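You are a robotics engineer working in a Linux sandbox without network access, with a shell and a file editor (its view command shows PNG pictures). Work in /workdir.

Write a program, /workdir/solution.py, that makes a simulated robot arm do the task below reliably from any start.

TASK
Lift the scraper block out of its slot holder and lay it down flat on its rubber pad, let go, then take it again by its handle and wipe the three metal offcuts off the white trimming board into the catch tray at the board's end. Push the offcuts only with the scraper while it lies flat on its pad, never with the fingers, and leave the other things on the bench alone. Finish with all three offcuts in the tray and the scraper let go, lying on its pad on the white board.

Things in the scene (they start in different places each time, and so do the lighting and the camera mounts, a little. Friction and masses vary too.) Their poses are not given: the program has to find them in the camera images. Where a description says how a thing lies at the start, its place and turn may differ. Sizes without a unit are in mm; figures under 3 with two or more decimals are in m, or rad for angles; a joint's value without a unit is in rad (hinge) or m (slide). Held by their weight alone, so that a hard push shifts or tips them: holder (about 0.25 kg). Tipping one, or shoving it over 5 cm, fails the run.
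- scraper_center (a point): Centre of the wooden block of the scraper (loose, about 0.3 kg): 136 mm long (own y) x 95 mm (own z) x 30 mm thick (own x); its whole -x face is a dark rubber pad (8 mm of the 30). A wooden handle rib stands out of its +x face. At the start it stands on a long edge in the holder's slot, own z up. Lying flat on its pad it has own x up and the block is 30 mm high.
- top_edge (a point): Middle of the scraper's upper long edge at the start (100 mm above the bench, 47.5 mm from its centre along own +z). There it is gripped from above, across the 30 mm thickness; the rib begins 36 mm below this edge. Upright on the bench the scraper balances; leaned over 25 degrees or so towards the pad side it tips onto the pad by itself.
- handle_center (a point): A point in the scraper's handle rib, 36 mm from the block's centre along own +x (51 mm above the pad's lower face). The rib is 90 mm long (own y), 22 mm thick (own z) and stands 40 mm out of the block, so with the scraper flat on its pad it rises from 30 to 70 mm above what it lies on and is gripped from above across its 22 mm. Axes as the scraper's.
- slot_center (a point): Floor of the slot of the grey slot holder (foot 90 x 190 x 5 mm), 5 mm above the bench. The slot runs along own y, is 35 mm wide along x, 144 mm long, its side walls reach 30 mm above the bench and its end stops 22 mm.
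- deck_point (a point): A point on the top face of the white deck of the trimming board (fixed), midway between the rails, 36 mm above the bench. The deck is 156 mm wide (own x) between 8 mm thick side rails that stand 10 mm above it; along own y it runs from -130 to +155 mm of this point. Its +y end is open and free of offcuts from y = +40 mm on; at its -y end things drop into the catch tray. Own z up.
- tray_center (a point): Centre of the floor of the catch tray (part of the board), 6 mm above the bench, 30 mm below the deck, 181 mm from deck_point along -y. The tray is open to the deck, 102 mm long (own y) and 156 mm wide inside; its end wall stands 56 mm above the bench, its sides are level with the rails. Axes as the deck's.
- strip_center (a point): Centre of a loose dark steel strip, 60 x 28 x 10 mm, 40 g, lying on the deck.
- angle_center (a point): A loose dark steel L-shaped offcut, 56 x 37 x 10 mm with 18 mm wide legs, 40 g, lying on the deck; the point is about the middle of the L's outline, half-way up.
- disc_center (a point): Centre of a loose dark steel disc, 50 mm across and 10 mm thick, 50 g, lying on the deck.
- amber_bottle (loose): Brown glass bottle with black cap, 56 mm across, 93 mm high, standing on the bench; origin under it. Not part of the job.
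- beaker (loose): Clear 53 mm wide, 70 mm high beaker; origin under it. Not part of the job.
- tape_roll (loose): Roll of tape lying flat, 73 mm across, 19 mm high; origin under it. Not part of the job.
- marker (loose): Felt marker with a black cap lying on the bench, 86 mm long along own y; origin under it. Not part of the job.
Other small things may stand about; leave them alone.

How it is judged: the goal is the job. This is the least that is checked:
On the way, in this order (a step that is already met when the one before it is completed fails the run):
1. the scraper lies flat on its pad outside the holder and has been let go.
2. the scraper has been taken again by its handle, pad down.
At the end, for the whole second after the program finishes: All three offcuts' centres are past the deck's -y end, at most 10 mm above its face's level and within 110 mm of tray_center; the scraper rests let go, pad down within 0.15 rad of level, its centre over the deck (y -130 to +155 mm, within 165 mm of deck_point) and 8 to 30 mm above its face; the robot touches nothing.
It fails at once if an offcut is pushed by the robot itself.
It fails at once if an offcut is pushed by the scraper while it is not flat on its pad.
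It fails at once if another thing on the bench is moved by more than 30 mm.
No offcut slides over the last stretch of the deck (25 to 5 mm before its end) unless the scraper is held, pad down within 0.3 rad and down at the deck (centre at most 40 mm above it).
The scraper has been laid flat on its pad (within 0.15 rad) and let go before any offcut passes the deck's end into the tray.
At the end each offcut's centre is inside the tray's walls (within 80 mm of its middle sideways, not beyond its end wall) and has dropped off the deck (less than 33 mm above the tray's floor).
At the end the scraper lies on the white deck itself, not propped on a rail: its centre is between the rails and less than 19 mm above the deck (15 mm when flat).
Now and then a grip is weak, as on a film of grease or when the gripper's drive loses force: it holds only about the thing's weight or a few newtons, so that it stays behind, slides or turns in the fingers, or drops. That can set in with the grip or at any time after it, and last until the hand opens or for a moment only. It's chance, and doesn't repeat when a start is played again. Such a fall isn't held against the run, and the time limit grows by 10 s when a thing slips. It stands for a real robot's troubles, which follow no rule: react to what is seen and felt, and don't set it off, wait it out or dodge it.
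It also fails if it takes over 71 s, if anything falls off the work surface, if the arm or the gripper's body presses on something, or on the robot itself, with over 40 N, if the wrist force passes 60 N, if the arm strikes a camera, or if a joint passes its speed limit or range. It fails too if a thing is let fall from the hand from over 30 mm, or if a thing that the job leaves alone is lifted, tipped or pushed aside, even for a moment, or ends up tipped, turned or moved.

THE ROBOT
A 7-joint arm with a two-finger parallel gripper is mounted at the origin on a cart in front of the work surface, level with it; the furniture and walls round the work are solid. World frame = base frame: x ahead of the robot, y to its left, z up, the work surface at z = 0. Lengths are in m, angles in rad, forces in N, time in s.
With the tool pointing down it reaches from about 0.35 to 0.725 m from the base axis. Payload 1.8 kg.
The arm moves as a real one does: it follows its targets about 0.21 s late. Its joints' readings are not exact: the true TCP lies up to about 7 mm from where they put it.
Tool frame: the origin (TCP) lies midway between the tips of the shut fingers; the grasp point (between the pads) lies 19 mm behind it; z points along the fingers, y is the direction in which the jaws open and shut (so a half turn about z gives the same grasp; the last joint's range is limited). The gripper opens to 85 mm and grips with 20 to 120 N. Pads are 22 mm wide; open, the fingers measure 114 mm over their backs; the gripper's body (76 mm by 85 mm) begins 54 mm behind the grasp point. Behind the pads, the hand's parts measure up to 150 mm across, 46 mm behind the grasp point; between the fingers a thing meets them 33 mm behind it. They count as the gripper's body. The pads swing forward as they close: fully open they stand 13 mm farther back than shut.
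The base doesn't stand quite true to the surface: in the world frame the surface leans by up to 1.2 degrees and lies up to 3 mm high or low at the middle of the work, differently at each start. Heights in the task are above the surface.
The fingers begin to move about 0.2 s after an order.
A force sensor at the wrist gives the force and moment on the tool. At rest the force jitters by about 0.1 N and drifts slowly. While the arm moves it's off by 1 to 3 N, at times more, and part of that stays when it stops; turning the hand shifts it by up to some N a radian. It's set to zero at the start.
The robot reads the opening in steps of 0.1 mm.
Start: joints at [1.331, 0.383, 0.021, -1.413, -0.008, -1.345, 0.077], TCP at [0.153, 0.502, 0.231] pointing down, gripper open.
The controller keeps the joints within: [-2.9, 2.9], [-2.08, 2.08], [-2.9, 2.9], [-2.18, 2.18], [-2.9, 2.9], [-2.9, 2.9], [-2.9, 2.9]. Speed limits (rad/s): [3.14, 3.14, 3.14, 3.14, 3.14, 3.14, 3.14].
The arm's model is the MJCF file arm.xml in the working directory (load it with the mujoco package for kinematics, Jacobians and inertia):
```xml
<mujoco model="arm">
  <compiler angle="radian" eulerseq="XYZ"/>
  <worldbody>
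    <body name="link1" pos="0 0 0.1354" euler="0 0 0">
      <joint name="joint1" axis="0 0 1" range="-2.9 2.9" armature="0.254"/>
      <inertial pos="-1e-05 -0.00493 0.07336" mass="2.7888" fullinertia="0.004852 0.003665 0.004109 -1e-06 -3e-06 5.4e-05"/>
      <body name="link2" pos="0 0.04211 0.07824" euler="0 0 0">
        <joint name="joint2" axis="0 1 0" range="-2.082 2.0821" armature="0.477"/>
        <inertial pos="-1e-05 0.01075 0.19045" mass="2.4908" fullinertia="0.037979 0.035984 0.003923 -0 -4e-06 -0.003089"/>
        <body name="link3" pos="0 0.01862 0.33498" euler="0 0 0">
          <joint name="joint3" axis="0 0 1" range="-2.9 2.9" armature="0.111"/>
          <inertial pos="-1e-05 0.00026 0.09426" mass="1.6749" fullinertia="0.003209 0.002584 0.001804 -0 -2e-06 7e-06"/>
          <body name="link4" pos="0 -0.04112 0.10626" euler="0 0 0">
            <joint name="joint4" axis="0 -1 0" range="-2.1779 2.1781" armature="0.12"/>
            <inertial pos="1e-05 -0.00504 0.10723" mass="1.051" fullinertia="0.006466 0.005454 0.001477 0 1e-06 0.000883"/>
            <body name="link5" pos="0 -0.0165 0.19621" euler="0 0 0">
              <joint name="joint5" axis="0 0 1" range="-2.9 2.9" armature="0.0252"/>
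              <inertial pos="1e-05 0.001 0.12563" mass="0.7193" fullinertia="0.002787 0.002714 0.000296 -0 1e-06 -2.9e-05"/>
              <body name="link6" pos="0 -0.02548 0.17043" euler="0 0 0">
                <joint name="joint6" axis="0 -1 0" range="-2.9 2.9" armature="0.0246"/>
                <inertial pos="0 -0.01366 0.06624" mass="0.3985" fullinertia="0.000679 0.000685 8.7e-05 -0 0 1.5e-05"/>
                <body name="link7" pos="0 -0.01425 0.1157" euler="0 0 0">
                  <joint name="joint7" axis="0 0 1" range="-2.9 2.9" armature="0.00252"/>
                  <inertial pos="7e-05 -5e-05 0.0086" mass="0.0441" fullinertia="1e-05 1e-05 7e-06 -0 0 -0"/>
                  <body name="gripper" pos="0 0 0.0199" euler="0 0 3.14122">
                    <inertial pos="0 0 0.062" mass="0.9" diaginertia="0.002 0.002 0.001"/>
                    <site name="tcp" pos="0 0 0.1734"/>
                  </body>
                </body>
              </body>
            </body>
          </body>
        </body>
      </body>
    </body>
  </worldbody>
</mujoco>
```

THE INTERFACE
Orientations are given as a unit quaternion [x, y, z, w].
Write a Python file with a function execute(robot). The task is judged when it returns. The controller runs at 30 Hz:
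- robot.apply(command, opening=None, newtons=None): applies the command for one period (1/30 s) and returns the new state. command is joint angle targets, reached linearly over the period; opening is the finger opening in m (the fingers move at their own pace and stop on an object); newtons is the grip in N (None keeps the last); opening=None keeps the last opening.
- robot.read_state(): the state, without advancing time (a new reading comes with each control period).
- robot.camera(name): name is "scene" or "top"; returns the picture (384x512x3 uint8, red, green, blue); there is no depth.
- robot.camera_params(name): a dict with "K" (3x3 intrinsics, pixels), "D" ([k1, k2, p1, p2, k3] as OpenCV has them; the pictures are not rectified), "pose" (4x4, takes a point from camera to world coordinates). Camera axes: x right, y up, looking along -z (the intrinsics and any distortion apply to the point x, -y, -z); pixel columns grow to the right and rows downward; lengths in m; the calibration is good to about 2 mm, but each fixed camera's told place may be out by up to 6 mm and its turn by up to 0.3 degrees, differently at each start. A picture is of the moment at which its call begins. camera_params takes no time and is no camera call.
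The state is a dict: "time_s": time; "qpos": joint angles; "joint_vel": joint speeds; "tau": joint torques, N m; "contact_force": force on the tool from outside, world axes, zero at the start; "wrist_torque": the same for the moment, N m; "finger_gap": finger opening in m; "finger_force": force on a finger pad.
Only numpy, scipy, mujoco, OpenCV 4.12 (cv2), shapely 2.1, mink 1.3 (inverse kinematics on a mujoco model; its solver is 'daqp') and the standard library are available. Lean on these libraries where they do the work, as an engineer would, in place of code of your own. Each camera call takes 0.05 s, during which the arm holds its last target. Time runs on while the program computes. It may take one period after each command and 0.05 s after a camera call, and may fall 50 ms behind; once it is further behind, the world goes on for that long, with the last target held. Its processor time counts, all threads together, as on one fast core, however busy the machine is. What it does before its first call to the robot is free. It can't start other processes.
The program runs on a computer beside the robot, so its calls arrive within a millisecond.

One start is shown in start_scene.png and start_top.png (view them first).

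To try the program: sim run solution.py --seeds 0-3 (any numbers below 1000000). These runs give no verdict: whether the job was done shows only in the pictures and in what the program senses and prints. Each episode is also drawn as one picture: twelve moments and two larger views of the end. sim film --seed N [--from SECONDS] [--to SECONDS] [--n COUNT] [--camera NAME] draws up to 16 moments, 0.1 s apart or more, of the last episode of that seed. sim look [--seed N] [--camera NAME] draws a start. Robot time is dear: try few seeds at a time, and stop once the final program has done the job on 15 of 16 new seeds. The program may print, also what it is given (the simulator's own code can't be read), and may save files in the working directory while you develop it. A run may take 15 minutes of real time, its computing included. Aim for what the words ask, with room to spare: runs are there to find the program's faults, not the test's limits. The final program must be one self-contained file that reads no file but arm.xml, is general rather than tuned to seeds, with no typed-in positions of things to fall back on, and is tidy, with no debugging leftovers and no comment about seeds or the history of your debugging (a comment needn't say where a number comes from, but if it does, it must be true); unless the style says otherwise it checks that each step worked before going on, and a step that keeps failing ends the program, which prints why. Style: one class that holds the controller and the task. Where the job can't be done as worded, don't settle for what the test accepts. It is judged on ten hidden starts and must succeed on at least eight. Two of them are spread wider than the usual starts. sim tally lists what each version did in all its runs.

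View /workdir/start_scene.png

View /workdir/start_top.png

```bash
cd /workdir; ls -la; cat arm.xml | head -5; sim --help; nproc; python -V
```

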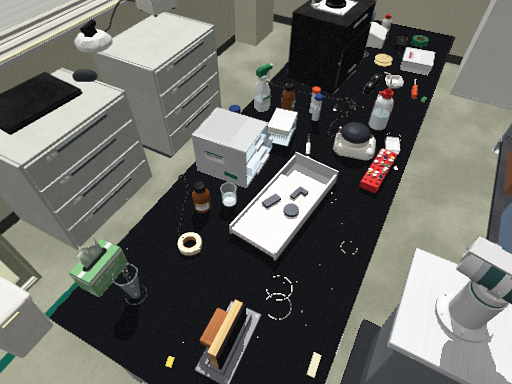

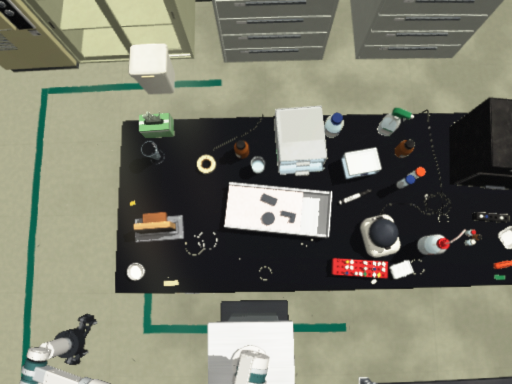

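```text
total 608
drwxr-xr-x  3 agent agent   4096 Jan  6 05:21 .
drwxr-xr-x 23 root  root    4096 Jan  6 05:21 ..
-rw-r--r--  1 agent agent   2390 Jan  1  1970 arm.xml
drwxr-xr-x  2 agent agent   4096 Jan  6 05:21 pics
-rw-r--r--  1 agent agent 370213 Jan  1  1970 start_scene.png
-rw-r--r--  1 agent agent 232726 Jan  1  1970 start_top.png
<mujoco model="arm">
  <compiler angle="radian" eulerseq="XYZ"/>
  <worldbody>
    <body name="link1" pos="0 0 0.1354" euler="0 0 0">
      <joint name="joint1" axis="0 0 1" range="-2.9 2.9" armature="0.254"/>
usage: sim [-h] {run,look,film,tally} ...

positional arguments:
  {run,look,film,tally}

options:
  -h, --help            show this help message and exit
4
Python 3.13.15
```

```bash
cd /workdir; for c in run look film tally; do sim $c --help; done; ls pics; sim look --seed 1; ls pics; pip list 2>/dev/null
```

```text
usage: sim run [-h] [--seeds SEEDS] [--film] program

positional arguments:
  program

options:
  -h, --help     show this help message and exit
  --seeds SEEDS
  --film
usage: sim look [-h] [--seed SEED] [--camera CAMERA]

options:
  -h, --help       show this help message and exit
  --seed SEED
  --camera CAMERA
usage: sim film [-h] [--seed SEED] [--from START] [--to STOP] [--n N]
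                [--camera CAMERA]

options:
  -h, --help       show this help message and exit
  --seed SEED
  --from START
  --to STOP
  --n N
  --camera CAMERA
usage: sim tally [-h] [program]

positional arguments:
  program

options:
  -h, --help  show this help message and exit
picture: /workdir/pics/look_1.png
look_1.png
```

View /workdir/pics/look_1.png

```bash
cd /workdir; mkdir -p data; cat > cap.py <<'E'
import numpy as np, pickle, os, glob, time
def execute(robot):
    d={}
    for c in ("scene","top"):
        d[c]=robot.camera(c); d[c+"_p"]=robot.camera_params(c)
        d[c+"2"]=robot.camera(c)
    d["s"]=robot.read_state()
    n=len(glob.glob("data/c*.pkl"))
    pickle.dump(d,open(f"data/c{time.time_ns()}.pkl","wb"))
    print(d["scene_p"],d["top_p"],d["s"])
E
time sim run cap.py --seeds 0-1; ls data pics
```

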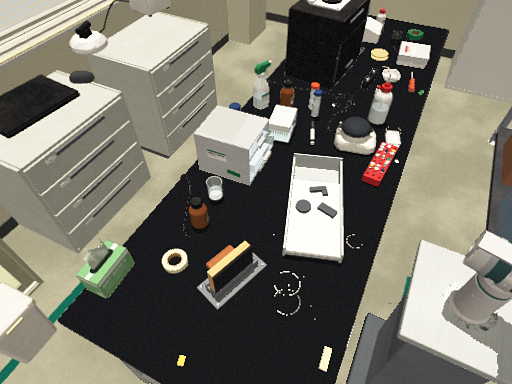

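```text
seed 0: ran (1.5 s)
  peaks (forces smoothed over 0.04 s; joint_speed as a share of its limit): {'wrist_N': 0.05, 'joint_speed': 0.0}
  printed:
    {'K': array([[353.86216784,   0.        , 255.7059423 ],
           [  0.        , 353.86216784, 196.56318336],
           [  0.        ,   0.        ,   1.        ]]), 'D': array([0.03067196, 0.        , 0.        , 0.        , 0.        ]), 'pose': array([[-0.91998666,  0.2902019 , -0.26345284,  0.31994708],
           [-0.39146621, -0.71369797,  0.58085231,  0.57658002],
           [-0.01946131,  0.63750927,  0.77019685,  0.92120106],
           [ 0.        ,  0.        ,  0.        ,  1.        ]])} {'K': array([[388.84354921,   0.        , 252.70634672],
           [  0.        , 388.84354921, 190.07750077],
           [  0.        ,   0.        ,   1.        ]]), 'D': array([-0.06820954,  0.        ,  0.        ,  0.        ,  0.        ]), 'pose': array([[ 2.58805801e-03,  9.83667414e-01, -1.79976998e-01,
             3.84637704e-01],
           [-9.99957445e-01,  9.51991441e-04, -9.17619993e-03,
            -3.70840482e-02],
           [-8.85499230e-03,  1.79993088e-01,  9.83628018e-01,
             1.48088680e+00],
           [ 0.00000000e+00,  0.00000000e+00,  0.00000000e+00,
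             1.00000000e+00]])} {'time_s': 0.2, 'qpos': array([ 1.33257610e+00,  3.83304434e-01,  2.57945509e-02, -1.41731963e+00,
           -1.41596097e-03, -1.34257826e+00,  7.17304052e-02]), 'joint_vel': array([ 0.00065447,  0.00057605, -0.00095029, -0.00010274,  0.00323695,
           -0.00144666,  0.00023452]), 'tau': array([-3.22173114e-01, -2.25380789e+01, -9.66544527e-01,  7.31253263e+00,
           -4.13442499e-01, -3.54677442e-02, -1.28866455e-02]), 'contact_force': array([-0.26960238, -0.02175768, -0.13372336]), 'wrist_torque': array([0.00411243, 0.00754134, 0.00511102]), 'finger_force': 0.0, 'finger_gap': 0.085436}
seed 1: ran (1.5 s)
  peaks (forces smoothed over 0.04 s; joint_speed as a share of its limit): {'wrist_N': 0.75, 'joint_speed': 0.04}
  printed:
    {'K': array([[353.86216784,   0.        , 255.7059423 ],
           [  0.        , 353.86216784, 196.56318336],
           [  0.        ,   0.        ,   1.        ]]), 'D': array([0.03067196, 0.        , 0.        , 0.        , 0.        ]), 'pose': array([[-0.89510183,  0.34991178, -0.2763231 ,  0.35097199],
           [-0.44570514, -0.68580252,  0.57534496,  0.60618381],
           [ 0.01181691,  0.63815095,  0.76982058,  0.9180621 ],
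           [ 0.        ,  0.        ,  0.        ,  1.        ]])} {'K': array([[388.84354921,   0.        , 252.70634672],
           [  0.        , 388.84354921, 190.07750077],
           [  0.        ,   0.        ,   1.        ]]), 'D': array([-0.06820954,  0.        ,  0.        ,  0.        ,  0.        ]), 'pose': array([[-0.0190204 ,  0.98976355, -0.14144377,  0.40833447],
           [-0.99980935, -0.01820437,  0.00706109, -0.02967473],
           [ 0.00441391,  0.14155111,  0.98992111,  1.47724606],
           [ 0.        ,  0.        ,  0.        ,  1.        ]])} {'time_s': 0.2, 'qpos': array([ 1.33442154e+00,  3.89023931e-01,  2.61406601e-02, -1.41365103e+00,
            8.22000776e-04, -1.34240713e+00,  8.15942277e-02]), 'joint_vel': array([-0.00405608,  0.00492947, -0.00227202,  0.00263249, -0.11738529,
           -0.01174184, -0.000806  ]), 'tau': array([ -0.78598603, -17.38468602,  -1.11201699,  10.65849307,
            -0.43301854,  -0.03370501,  -0.02126546]), 'contact_force': array([-0.46057433,  0.04399933,  0.05376179]), 'wrist_torque': array([-0.00615225,  0.0411289 , -0.00715293]), 'finger_force': 0.0, 'finger_gap': 0.085436}
2 run
data:
c1799212949863429304.pkl
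c1799212951035755933.pkl

pics:
look_1.png

real	0m4.553s
user	0m0.021s
sys	0m0.006s
```

```bash
cd /workdir; sed -i '/print/d' cap.py; sim run cap.py --seeds 2-23 | grep -c ran; i=0; for f in $(ls data/c*.pkl | sort); do mv $f data/s$i.pkl; i=$((i+1)); done; ls data
cat > view.py <<'E'
import pickle,cv2,numpy as np
T=[];S=[]
for i in range(24):
    d=pickle.load(open(f"data/s{i}.pkl","rb"))
    T.append(d["top"][100:310,100:420]); S.append(d["scene"][110:384,110:430])
    print(i,d["scene_p"]["pose"][:3,3].round(3),d["top_p"]["pose"][:3,3].round(3),np.abs(d["top"].astype(int)-d["top2"]).mean())
for n,L in (("T",T),("S",S)):
  for h in (0,1):
    M=np.vstack([np.hstack(L[h*12+r*4:h*12+r*4+4]) for r in range(3)])
    cv2.imwrite(f"pics/{n}{h}.png",cv2.resize(M[:,:,::-1],None,fx=1.5,fy=1.5,interpolation=cv2.INTER_CUBIC))
E
python view.py
```

View /workdir/pics/T0.png

View /workdir/pics/T1.png

View /workdir/pics/S0.png

View /workdir/pics/S1.png

```text
22
s0.pkl
s1.pkl
s10.pkl
s11.pkl
s12.pkl
s13.pkl
s14.pkl
s15.pkl
s16.pkl
s17.pkl
s18.pkl
s19.pkl
s2.pkl
s20.pkl
s21.pkl
s22.pkl
s23.pkl
s3.pkl
s4.pkl
s5.pkl
s6.pkl
s7.pkl
s8.pkl
s9.pkl
0 [0.351 0.606 0.918] [ 0.408 -0.03   1.477] 0.6321682400173612
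1 [0.32  0.577 0.921] [ 0.385 -0.037  1.481] 0.5495944552951388
2 [0.312 0.574 0.927] [ 0.365 -0.06   1.501] 0.5555928548177084
3 [0.306 0.593 0.919] [ 0.356 -0.048  1.49 ] 0.5799730088975694
4 [0.327 0.599 0.923] [ 0.361 -0.059  1.499] 0.5733540852864584
5 [0.342 0.612 0.94 ] [ 0.403 -0.028  1.476] 0.6307898627387153
6 [0.351 0.611 0.946] [ 0.39  -0.057  1.507] 0.5843929714626737
7 [0.297 0.579 0.917] [ 0.371 -0.046  1.469] 0.5809444851345487
8 [0.311 0.608 0.933] [ 0.37  -0.024  1.494] 0.5592125786675347
9 [0.328 0.625 0.911] [ 0.378 -0.027  1.5  ] 0.6284044053819444
10 [0.319 0.601 0.921] [ 0.394 -0.048  1.509] 0.6147562662760416
11 [0.324 0.611 0.918] [ 0.345 -0.026  1.501] 0.5715179443359375
12 [0.3   0.617 0.923] [ 0.35  -0.025  1.467] 0.5578189425998263
13 [0.335 0.6   0.921] [ 0.401 -0.055  1.483] 0.5699412027994791
14 [0.317 0.609 0.902] [ 0.347 -0.026  1.469] 0.5859612358940972
15 [0.298 0.586 0.914] [ 0.359 -0.071  1.467] 0.5509694417317709
16 [0.319 0.589 0.927] [ 0.363 -0.025  1.506] 0.560546875
17 [0.324 0.579 0.926] [ 0.375 -0.048  1.469] 0.5468766954210069
18 [0.311 0.596 0.931] [ 0.33  -0.05   1.494] 0.5738101535373263
19 [0.314 0.573 0.93 ] [ 0.349 -0.057  1.496] 0.5756395128038194
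20 [0.298 0.605 0.899] [ 0.373 -0.008  1.495] 0.5357784695095487
21 [0.333 0.607 0.948] [ 0.41  -0.03   1.514] 0.5514170328776041
22 [0.308 0.617 0.917] [ 0.399 -0.032  1.508] 0.5530649820963541
23 [0.309 0.591 0.911] [ 0.357 -0.017  1.502] 0.5848761664496528
```

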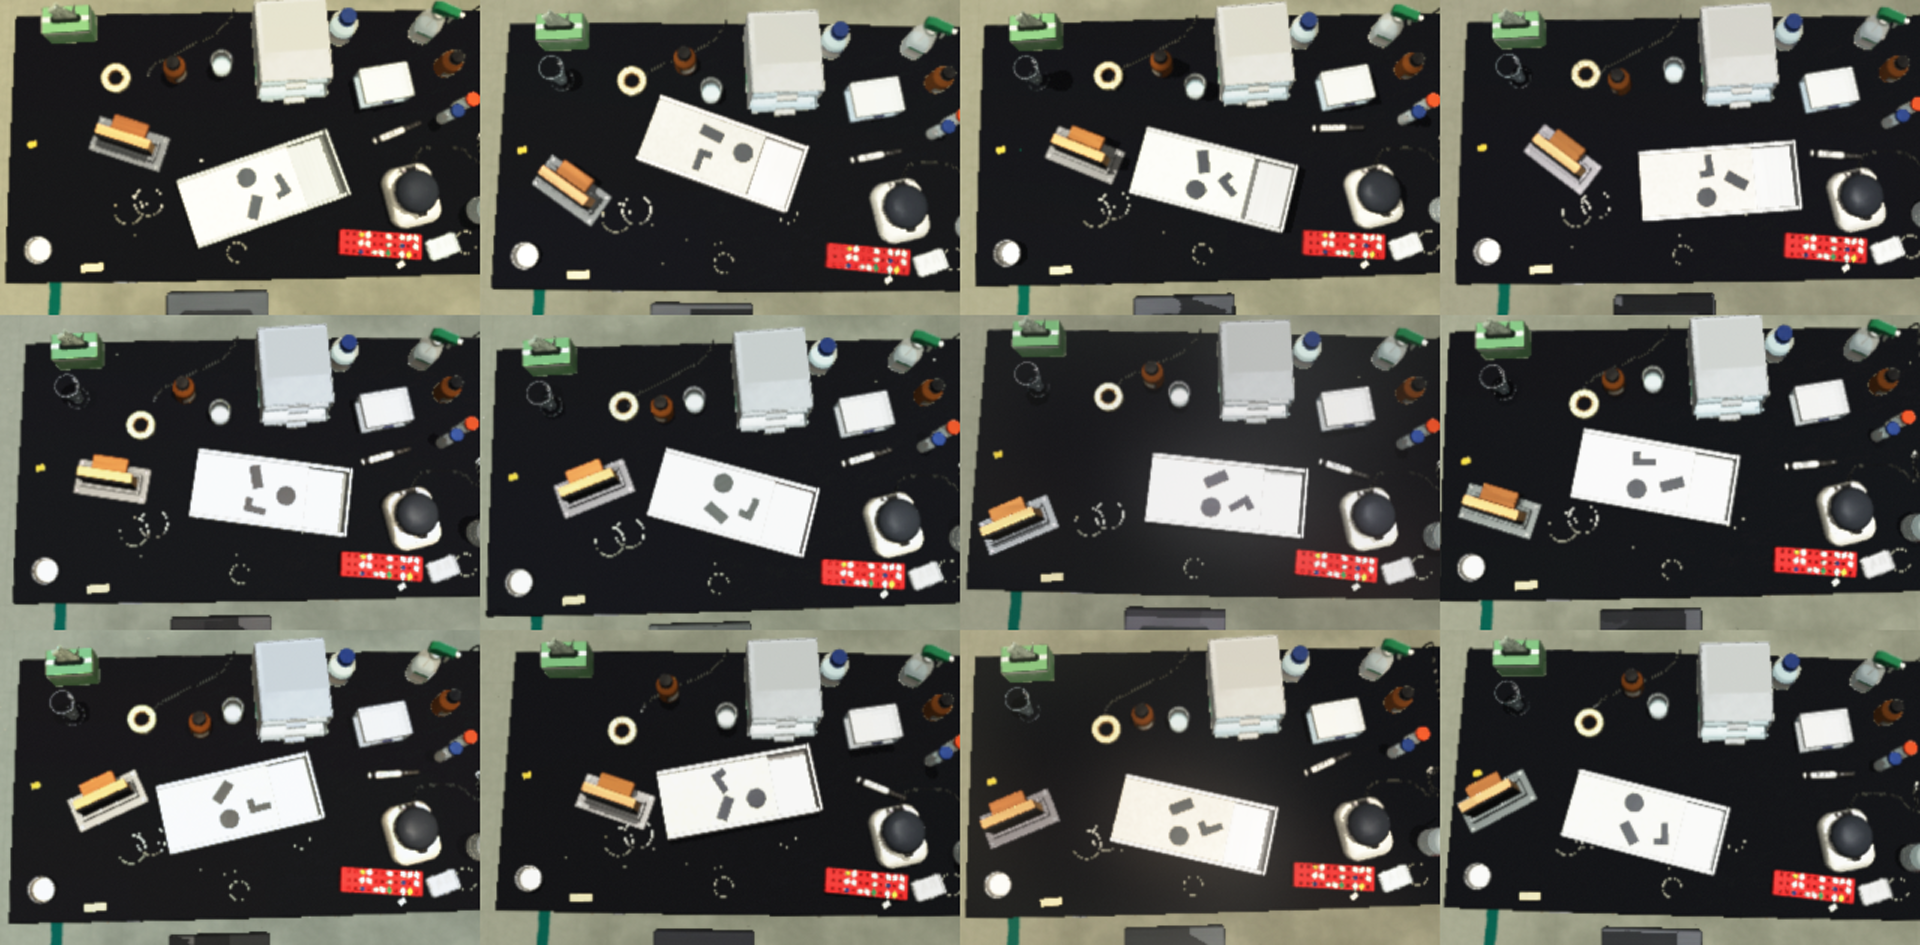

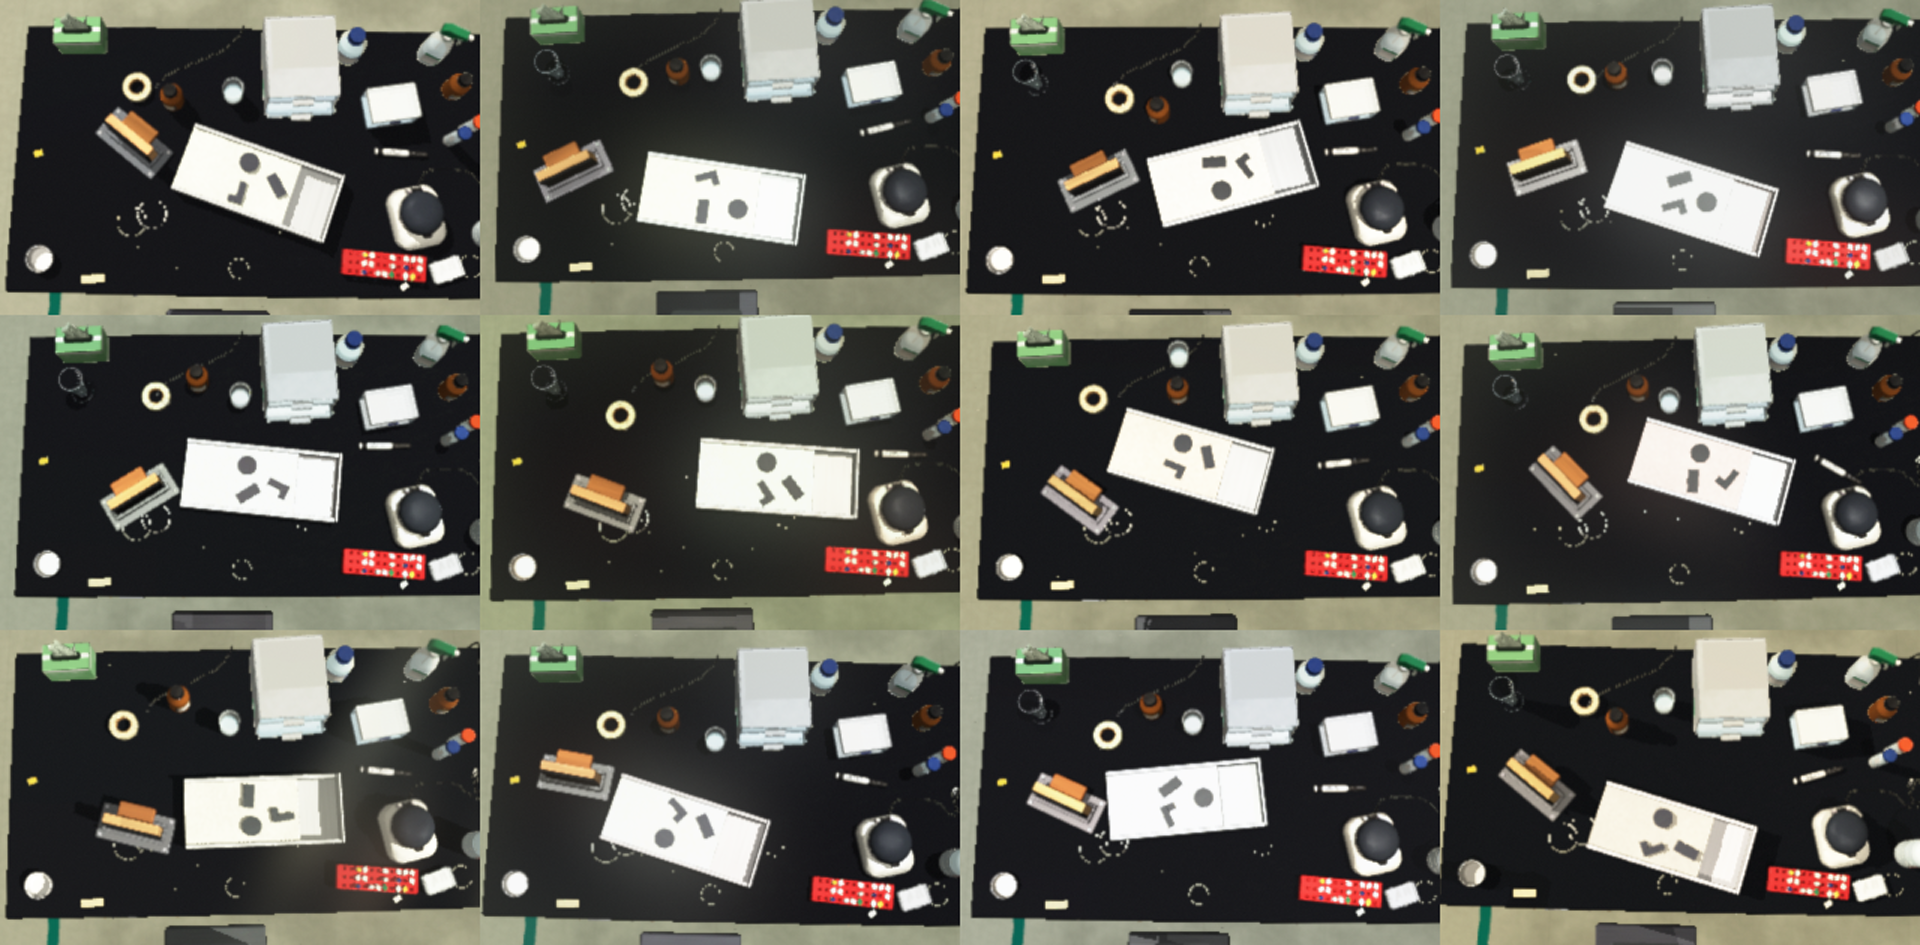

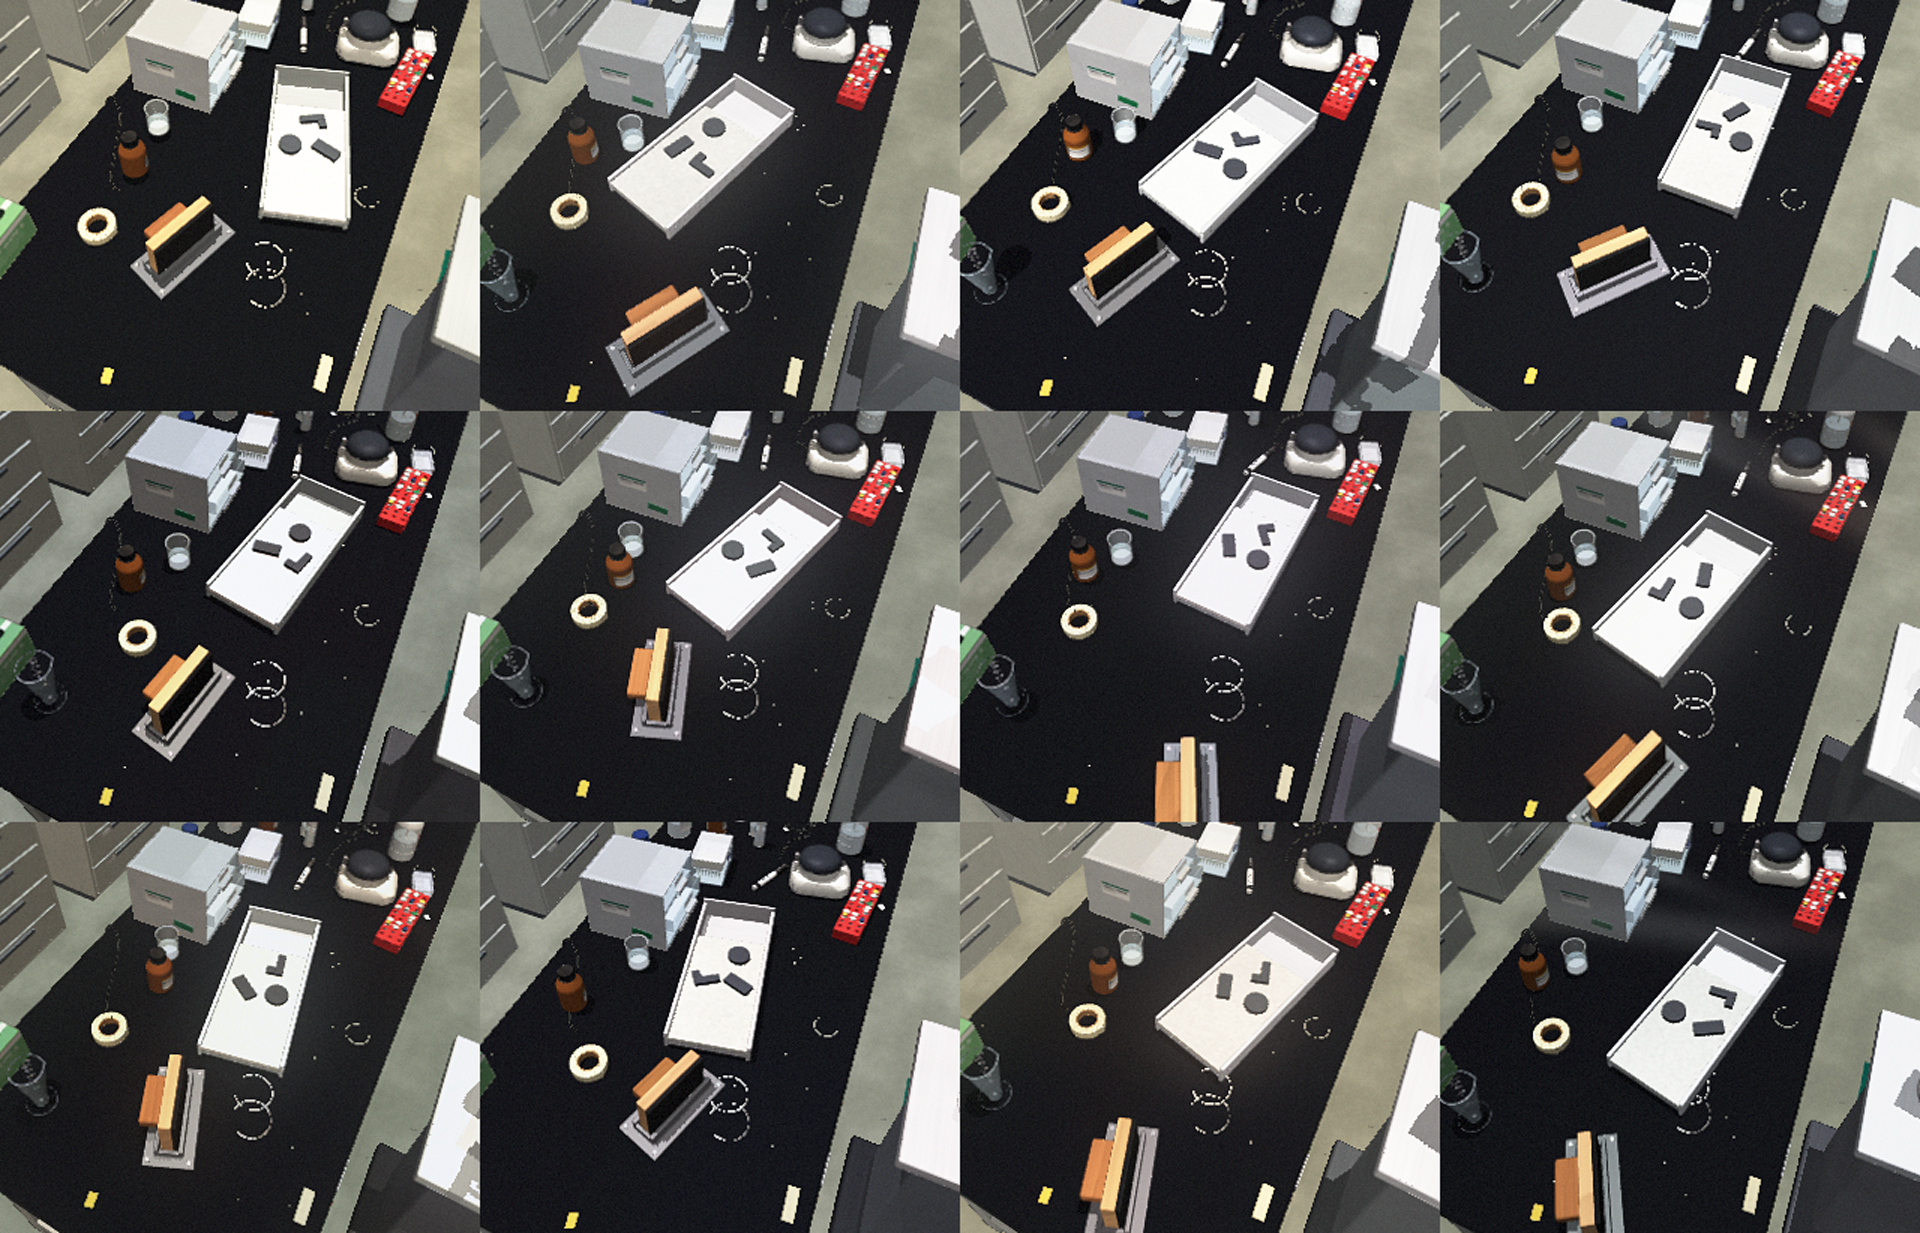

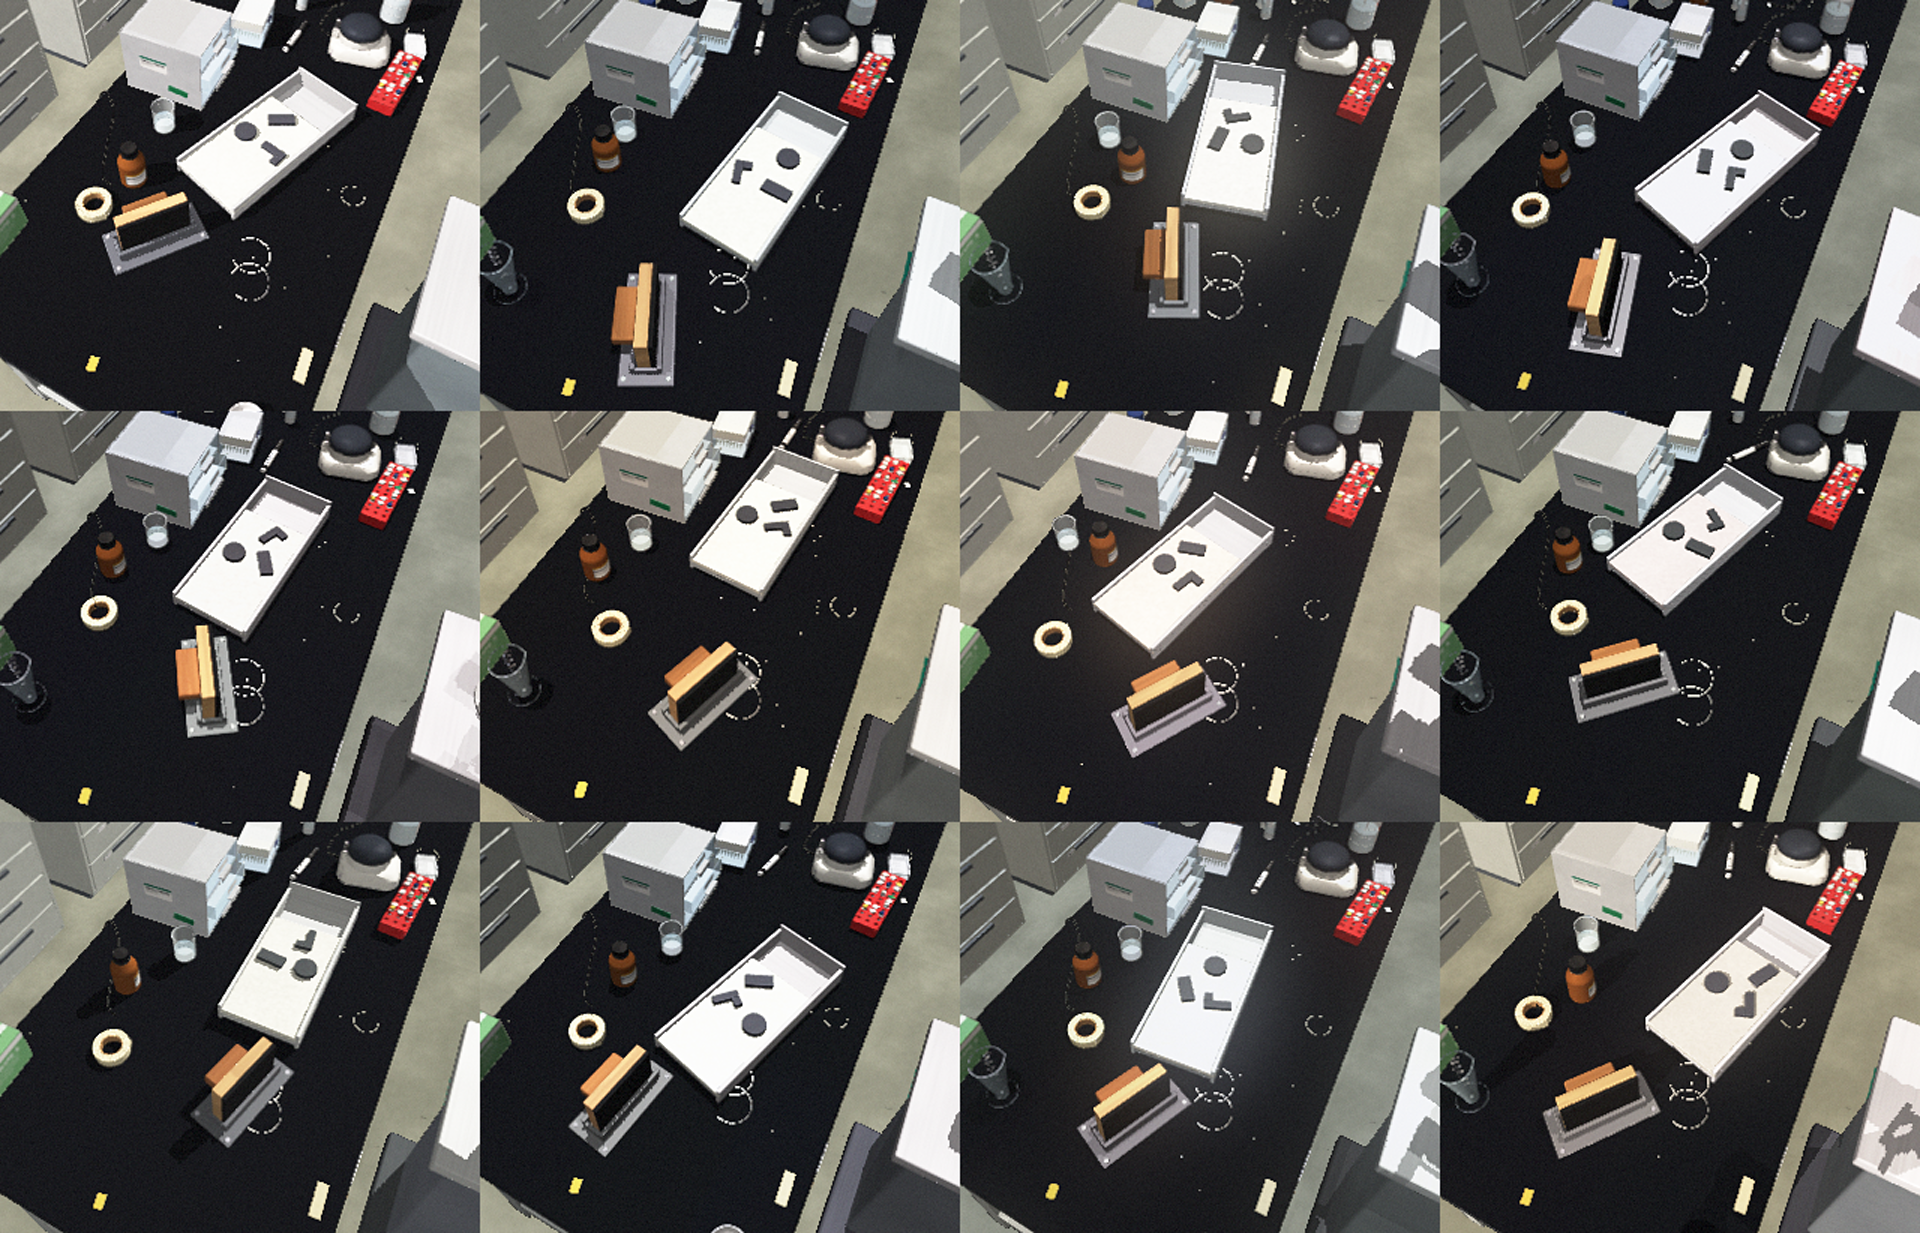

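```bash
cd /workdir; cat > z.py <<'E'
import pickle,cv2,numpy as np
d=pickle.load(open("data/s2.pkl","rb"));e=pickle.load(open("data/s20.pkl","rb"))
a=np.vstack([np.hstack([d["top"][170:270,145:335],e["top"][175:275,155:345]]),np.hstack([d["scene"][155:335,170:360],e["scene"][145:325,170:360]])])
cv2.imwrite("pics/z.png",cv2.resize(a[:,:,::-1],None,fx=5,fy=5,interpolation=cv2.INTER_NEAREST))
print(d["top"][185:215,180]);print(d["top"][188:200,250]); print(d["scene"][255:300,215])
E
python z.py | tr '\n' ' '
```

View /workdir/pics/z.png

```text
[[114  72  41]  [195 125  65]  [225 149  77]  [227 151  78]  [229 154  79]  [230 154  79]  [228 151  78]  [225 148  76]  [221 144  74]  [190 121  62]  [165 114  64]  [233 189 117]  [251 230 152]  [253 233 156]  [253 234 158]  [253 235 159]  [251 230 155]  [216 177 116]  [ 77  62  45]  [ 26  26  24]  [ 33  33  31]  [102 100  93]  [162 159 151]  [159 157 148]  [156 154 146]  [184 182 172]  [190 187 177]  [190 187 177]  [187 184 174]  [143 140 133]] [[ 22  22  25]  [ 28  29  30]  [ 84  84  80]  [194 192 184]  [233 231 226]  [234 233 223]  [249 249 241]  [252 252 247]  [253 253 248]  [253 253 248]  [253 253 248]  [253 253 248]] [[ 25  28  30]  [ 30  33  32]  [ 26  25  31]  [ 25  25  32]  [ 25  24  30]  [ 17  18  26]  [  6  11  18]  [ 72  48  41]  [222 149  89]  [231 155  92]  [222 150  91]  [227 151  88]  [224 152  91]  [225 150  90]  [226 150  87]  [222 142  84]  [244 207 143]  [251 228 165]  [251 227 162]  [251 231 168]  [252 232 170]  [252 233 172]  [252 233 169]  [253 232 170]  [255 237 171]  [222 170 116]  [ 87  68  52]  [ 29  30  31]  [ 34  36  36]  [ 21  21  24]  [ 17  18  22]  [ 15  14  13]  [ 24  22  23]  [ 24  21  24]  [ 16  17  17]  [ 20  23  24]  [ 18  21  17]  [ 19  15  19]  [ 23  24  22]  [ 19  22  19]  [ 22  21  18]  [ 16  15  17]  [ 20  19  20]  [ 14  12  13]  [ 78  76  78]]
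```

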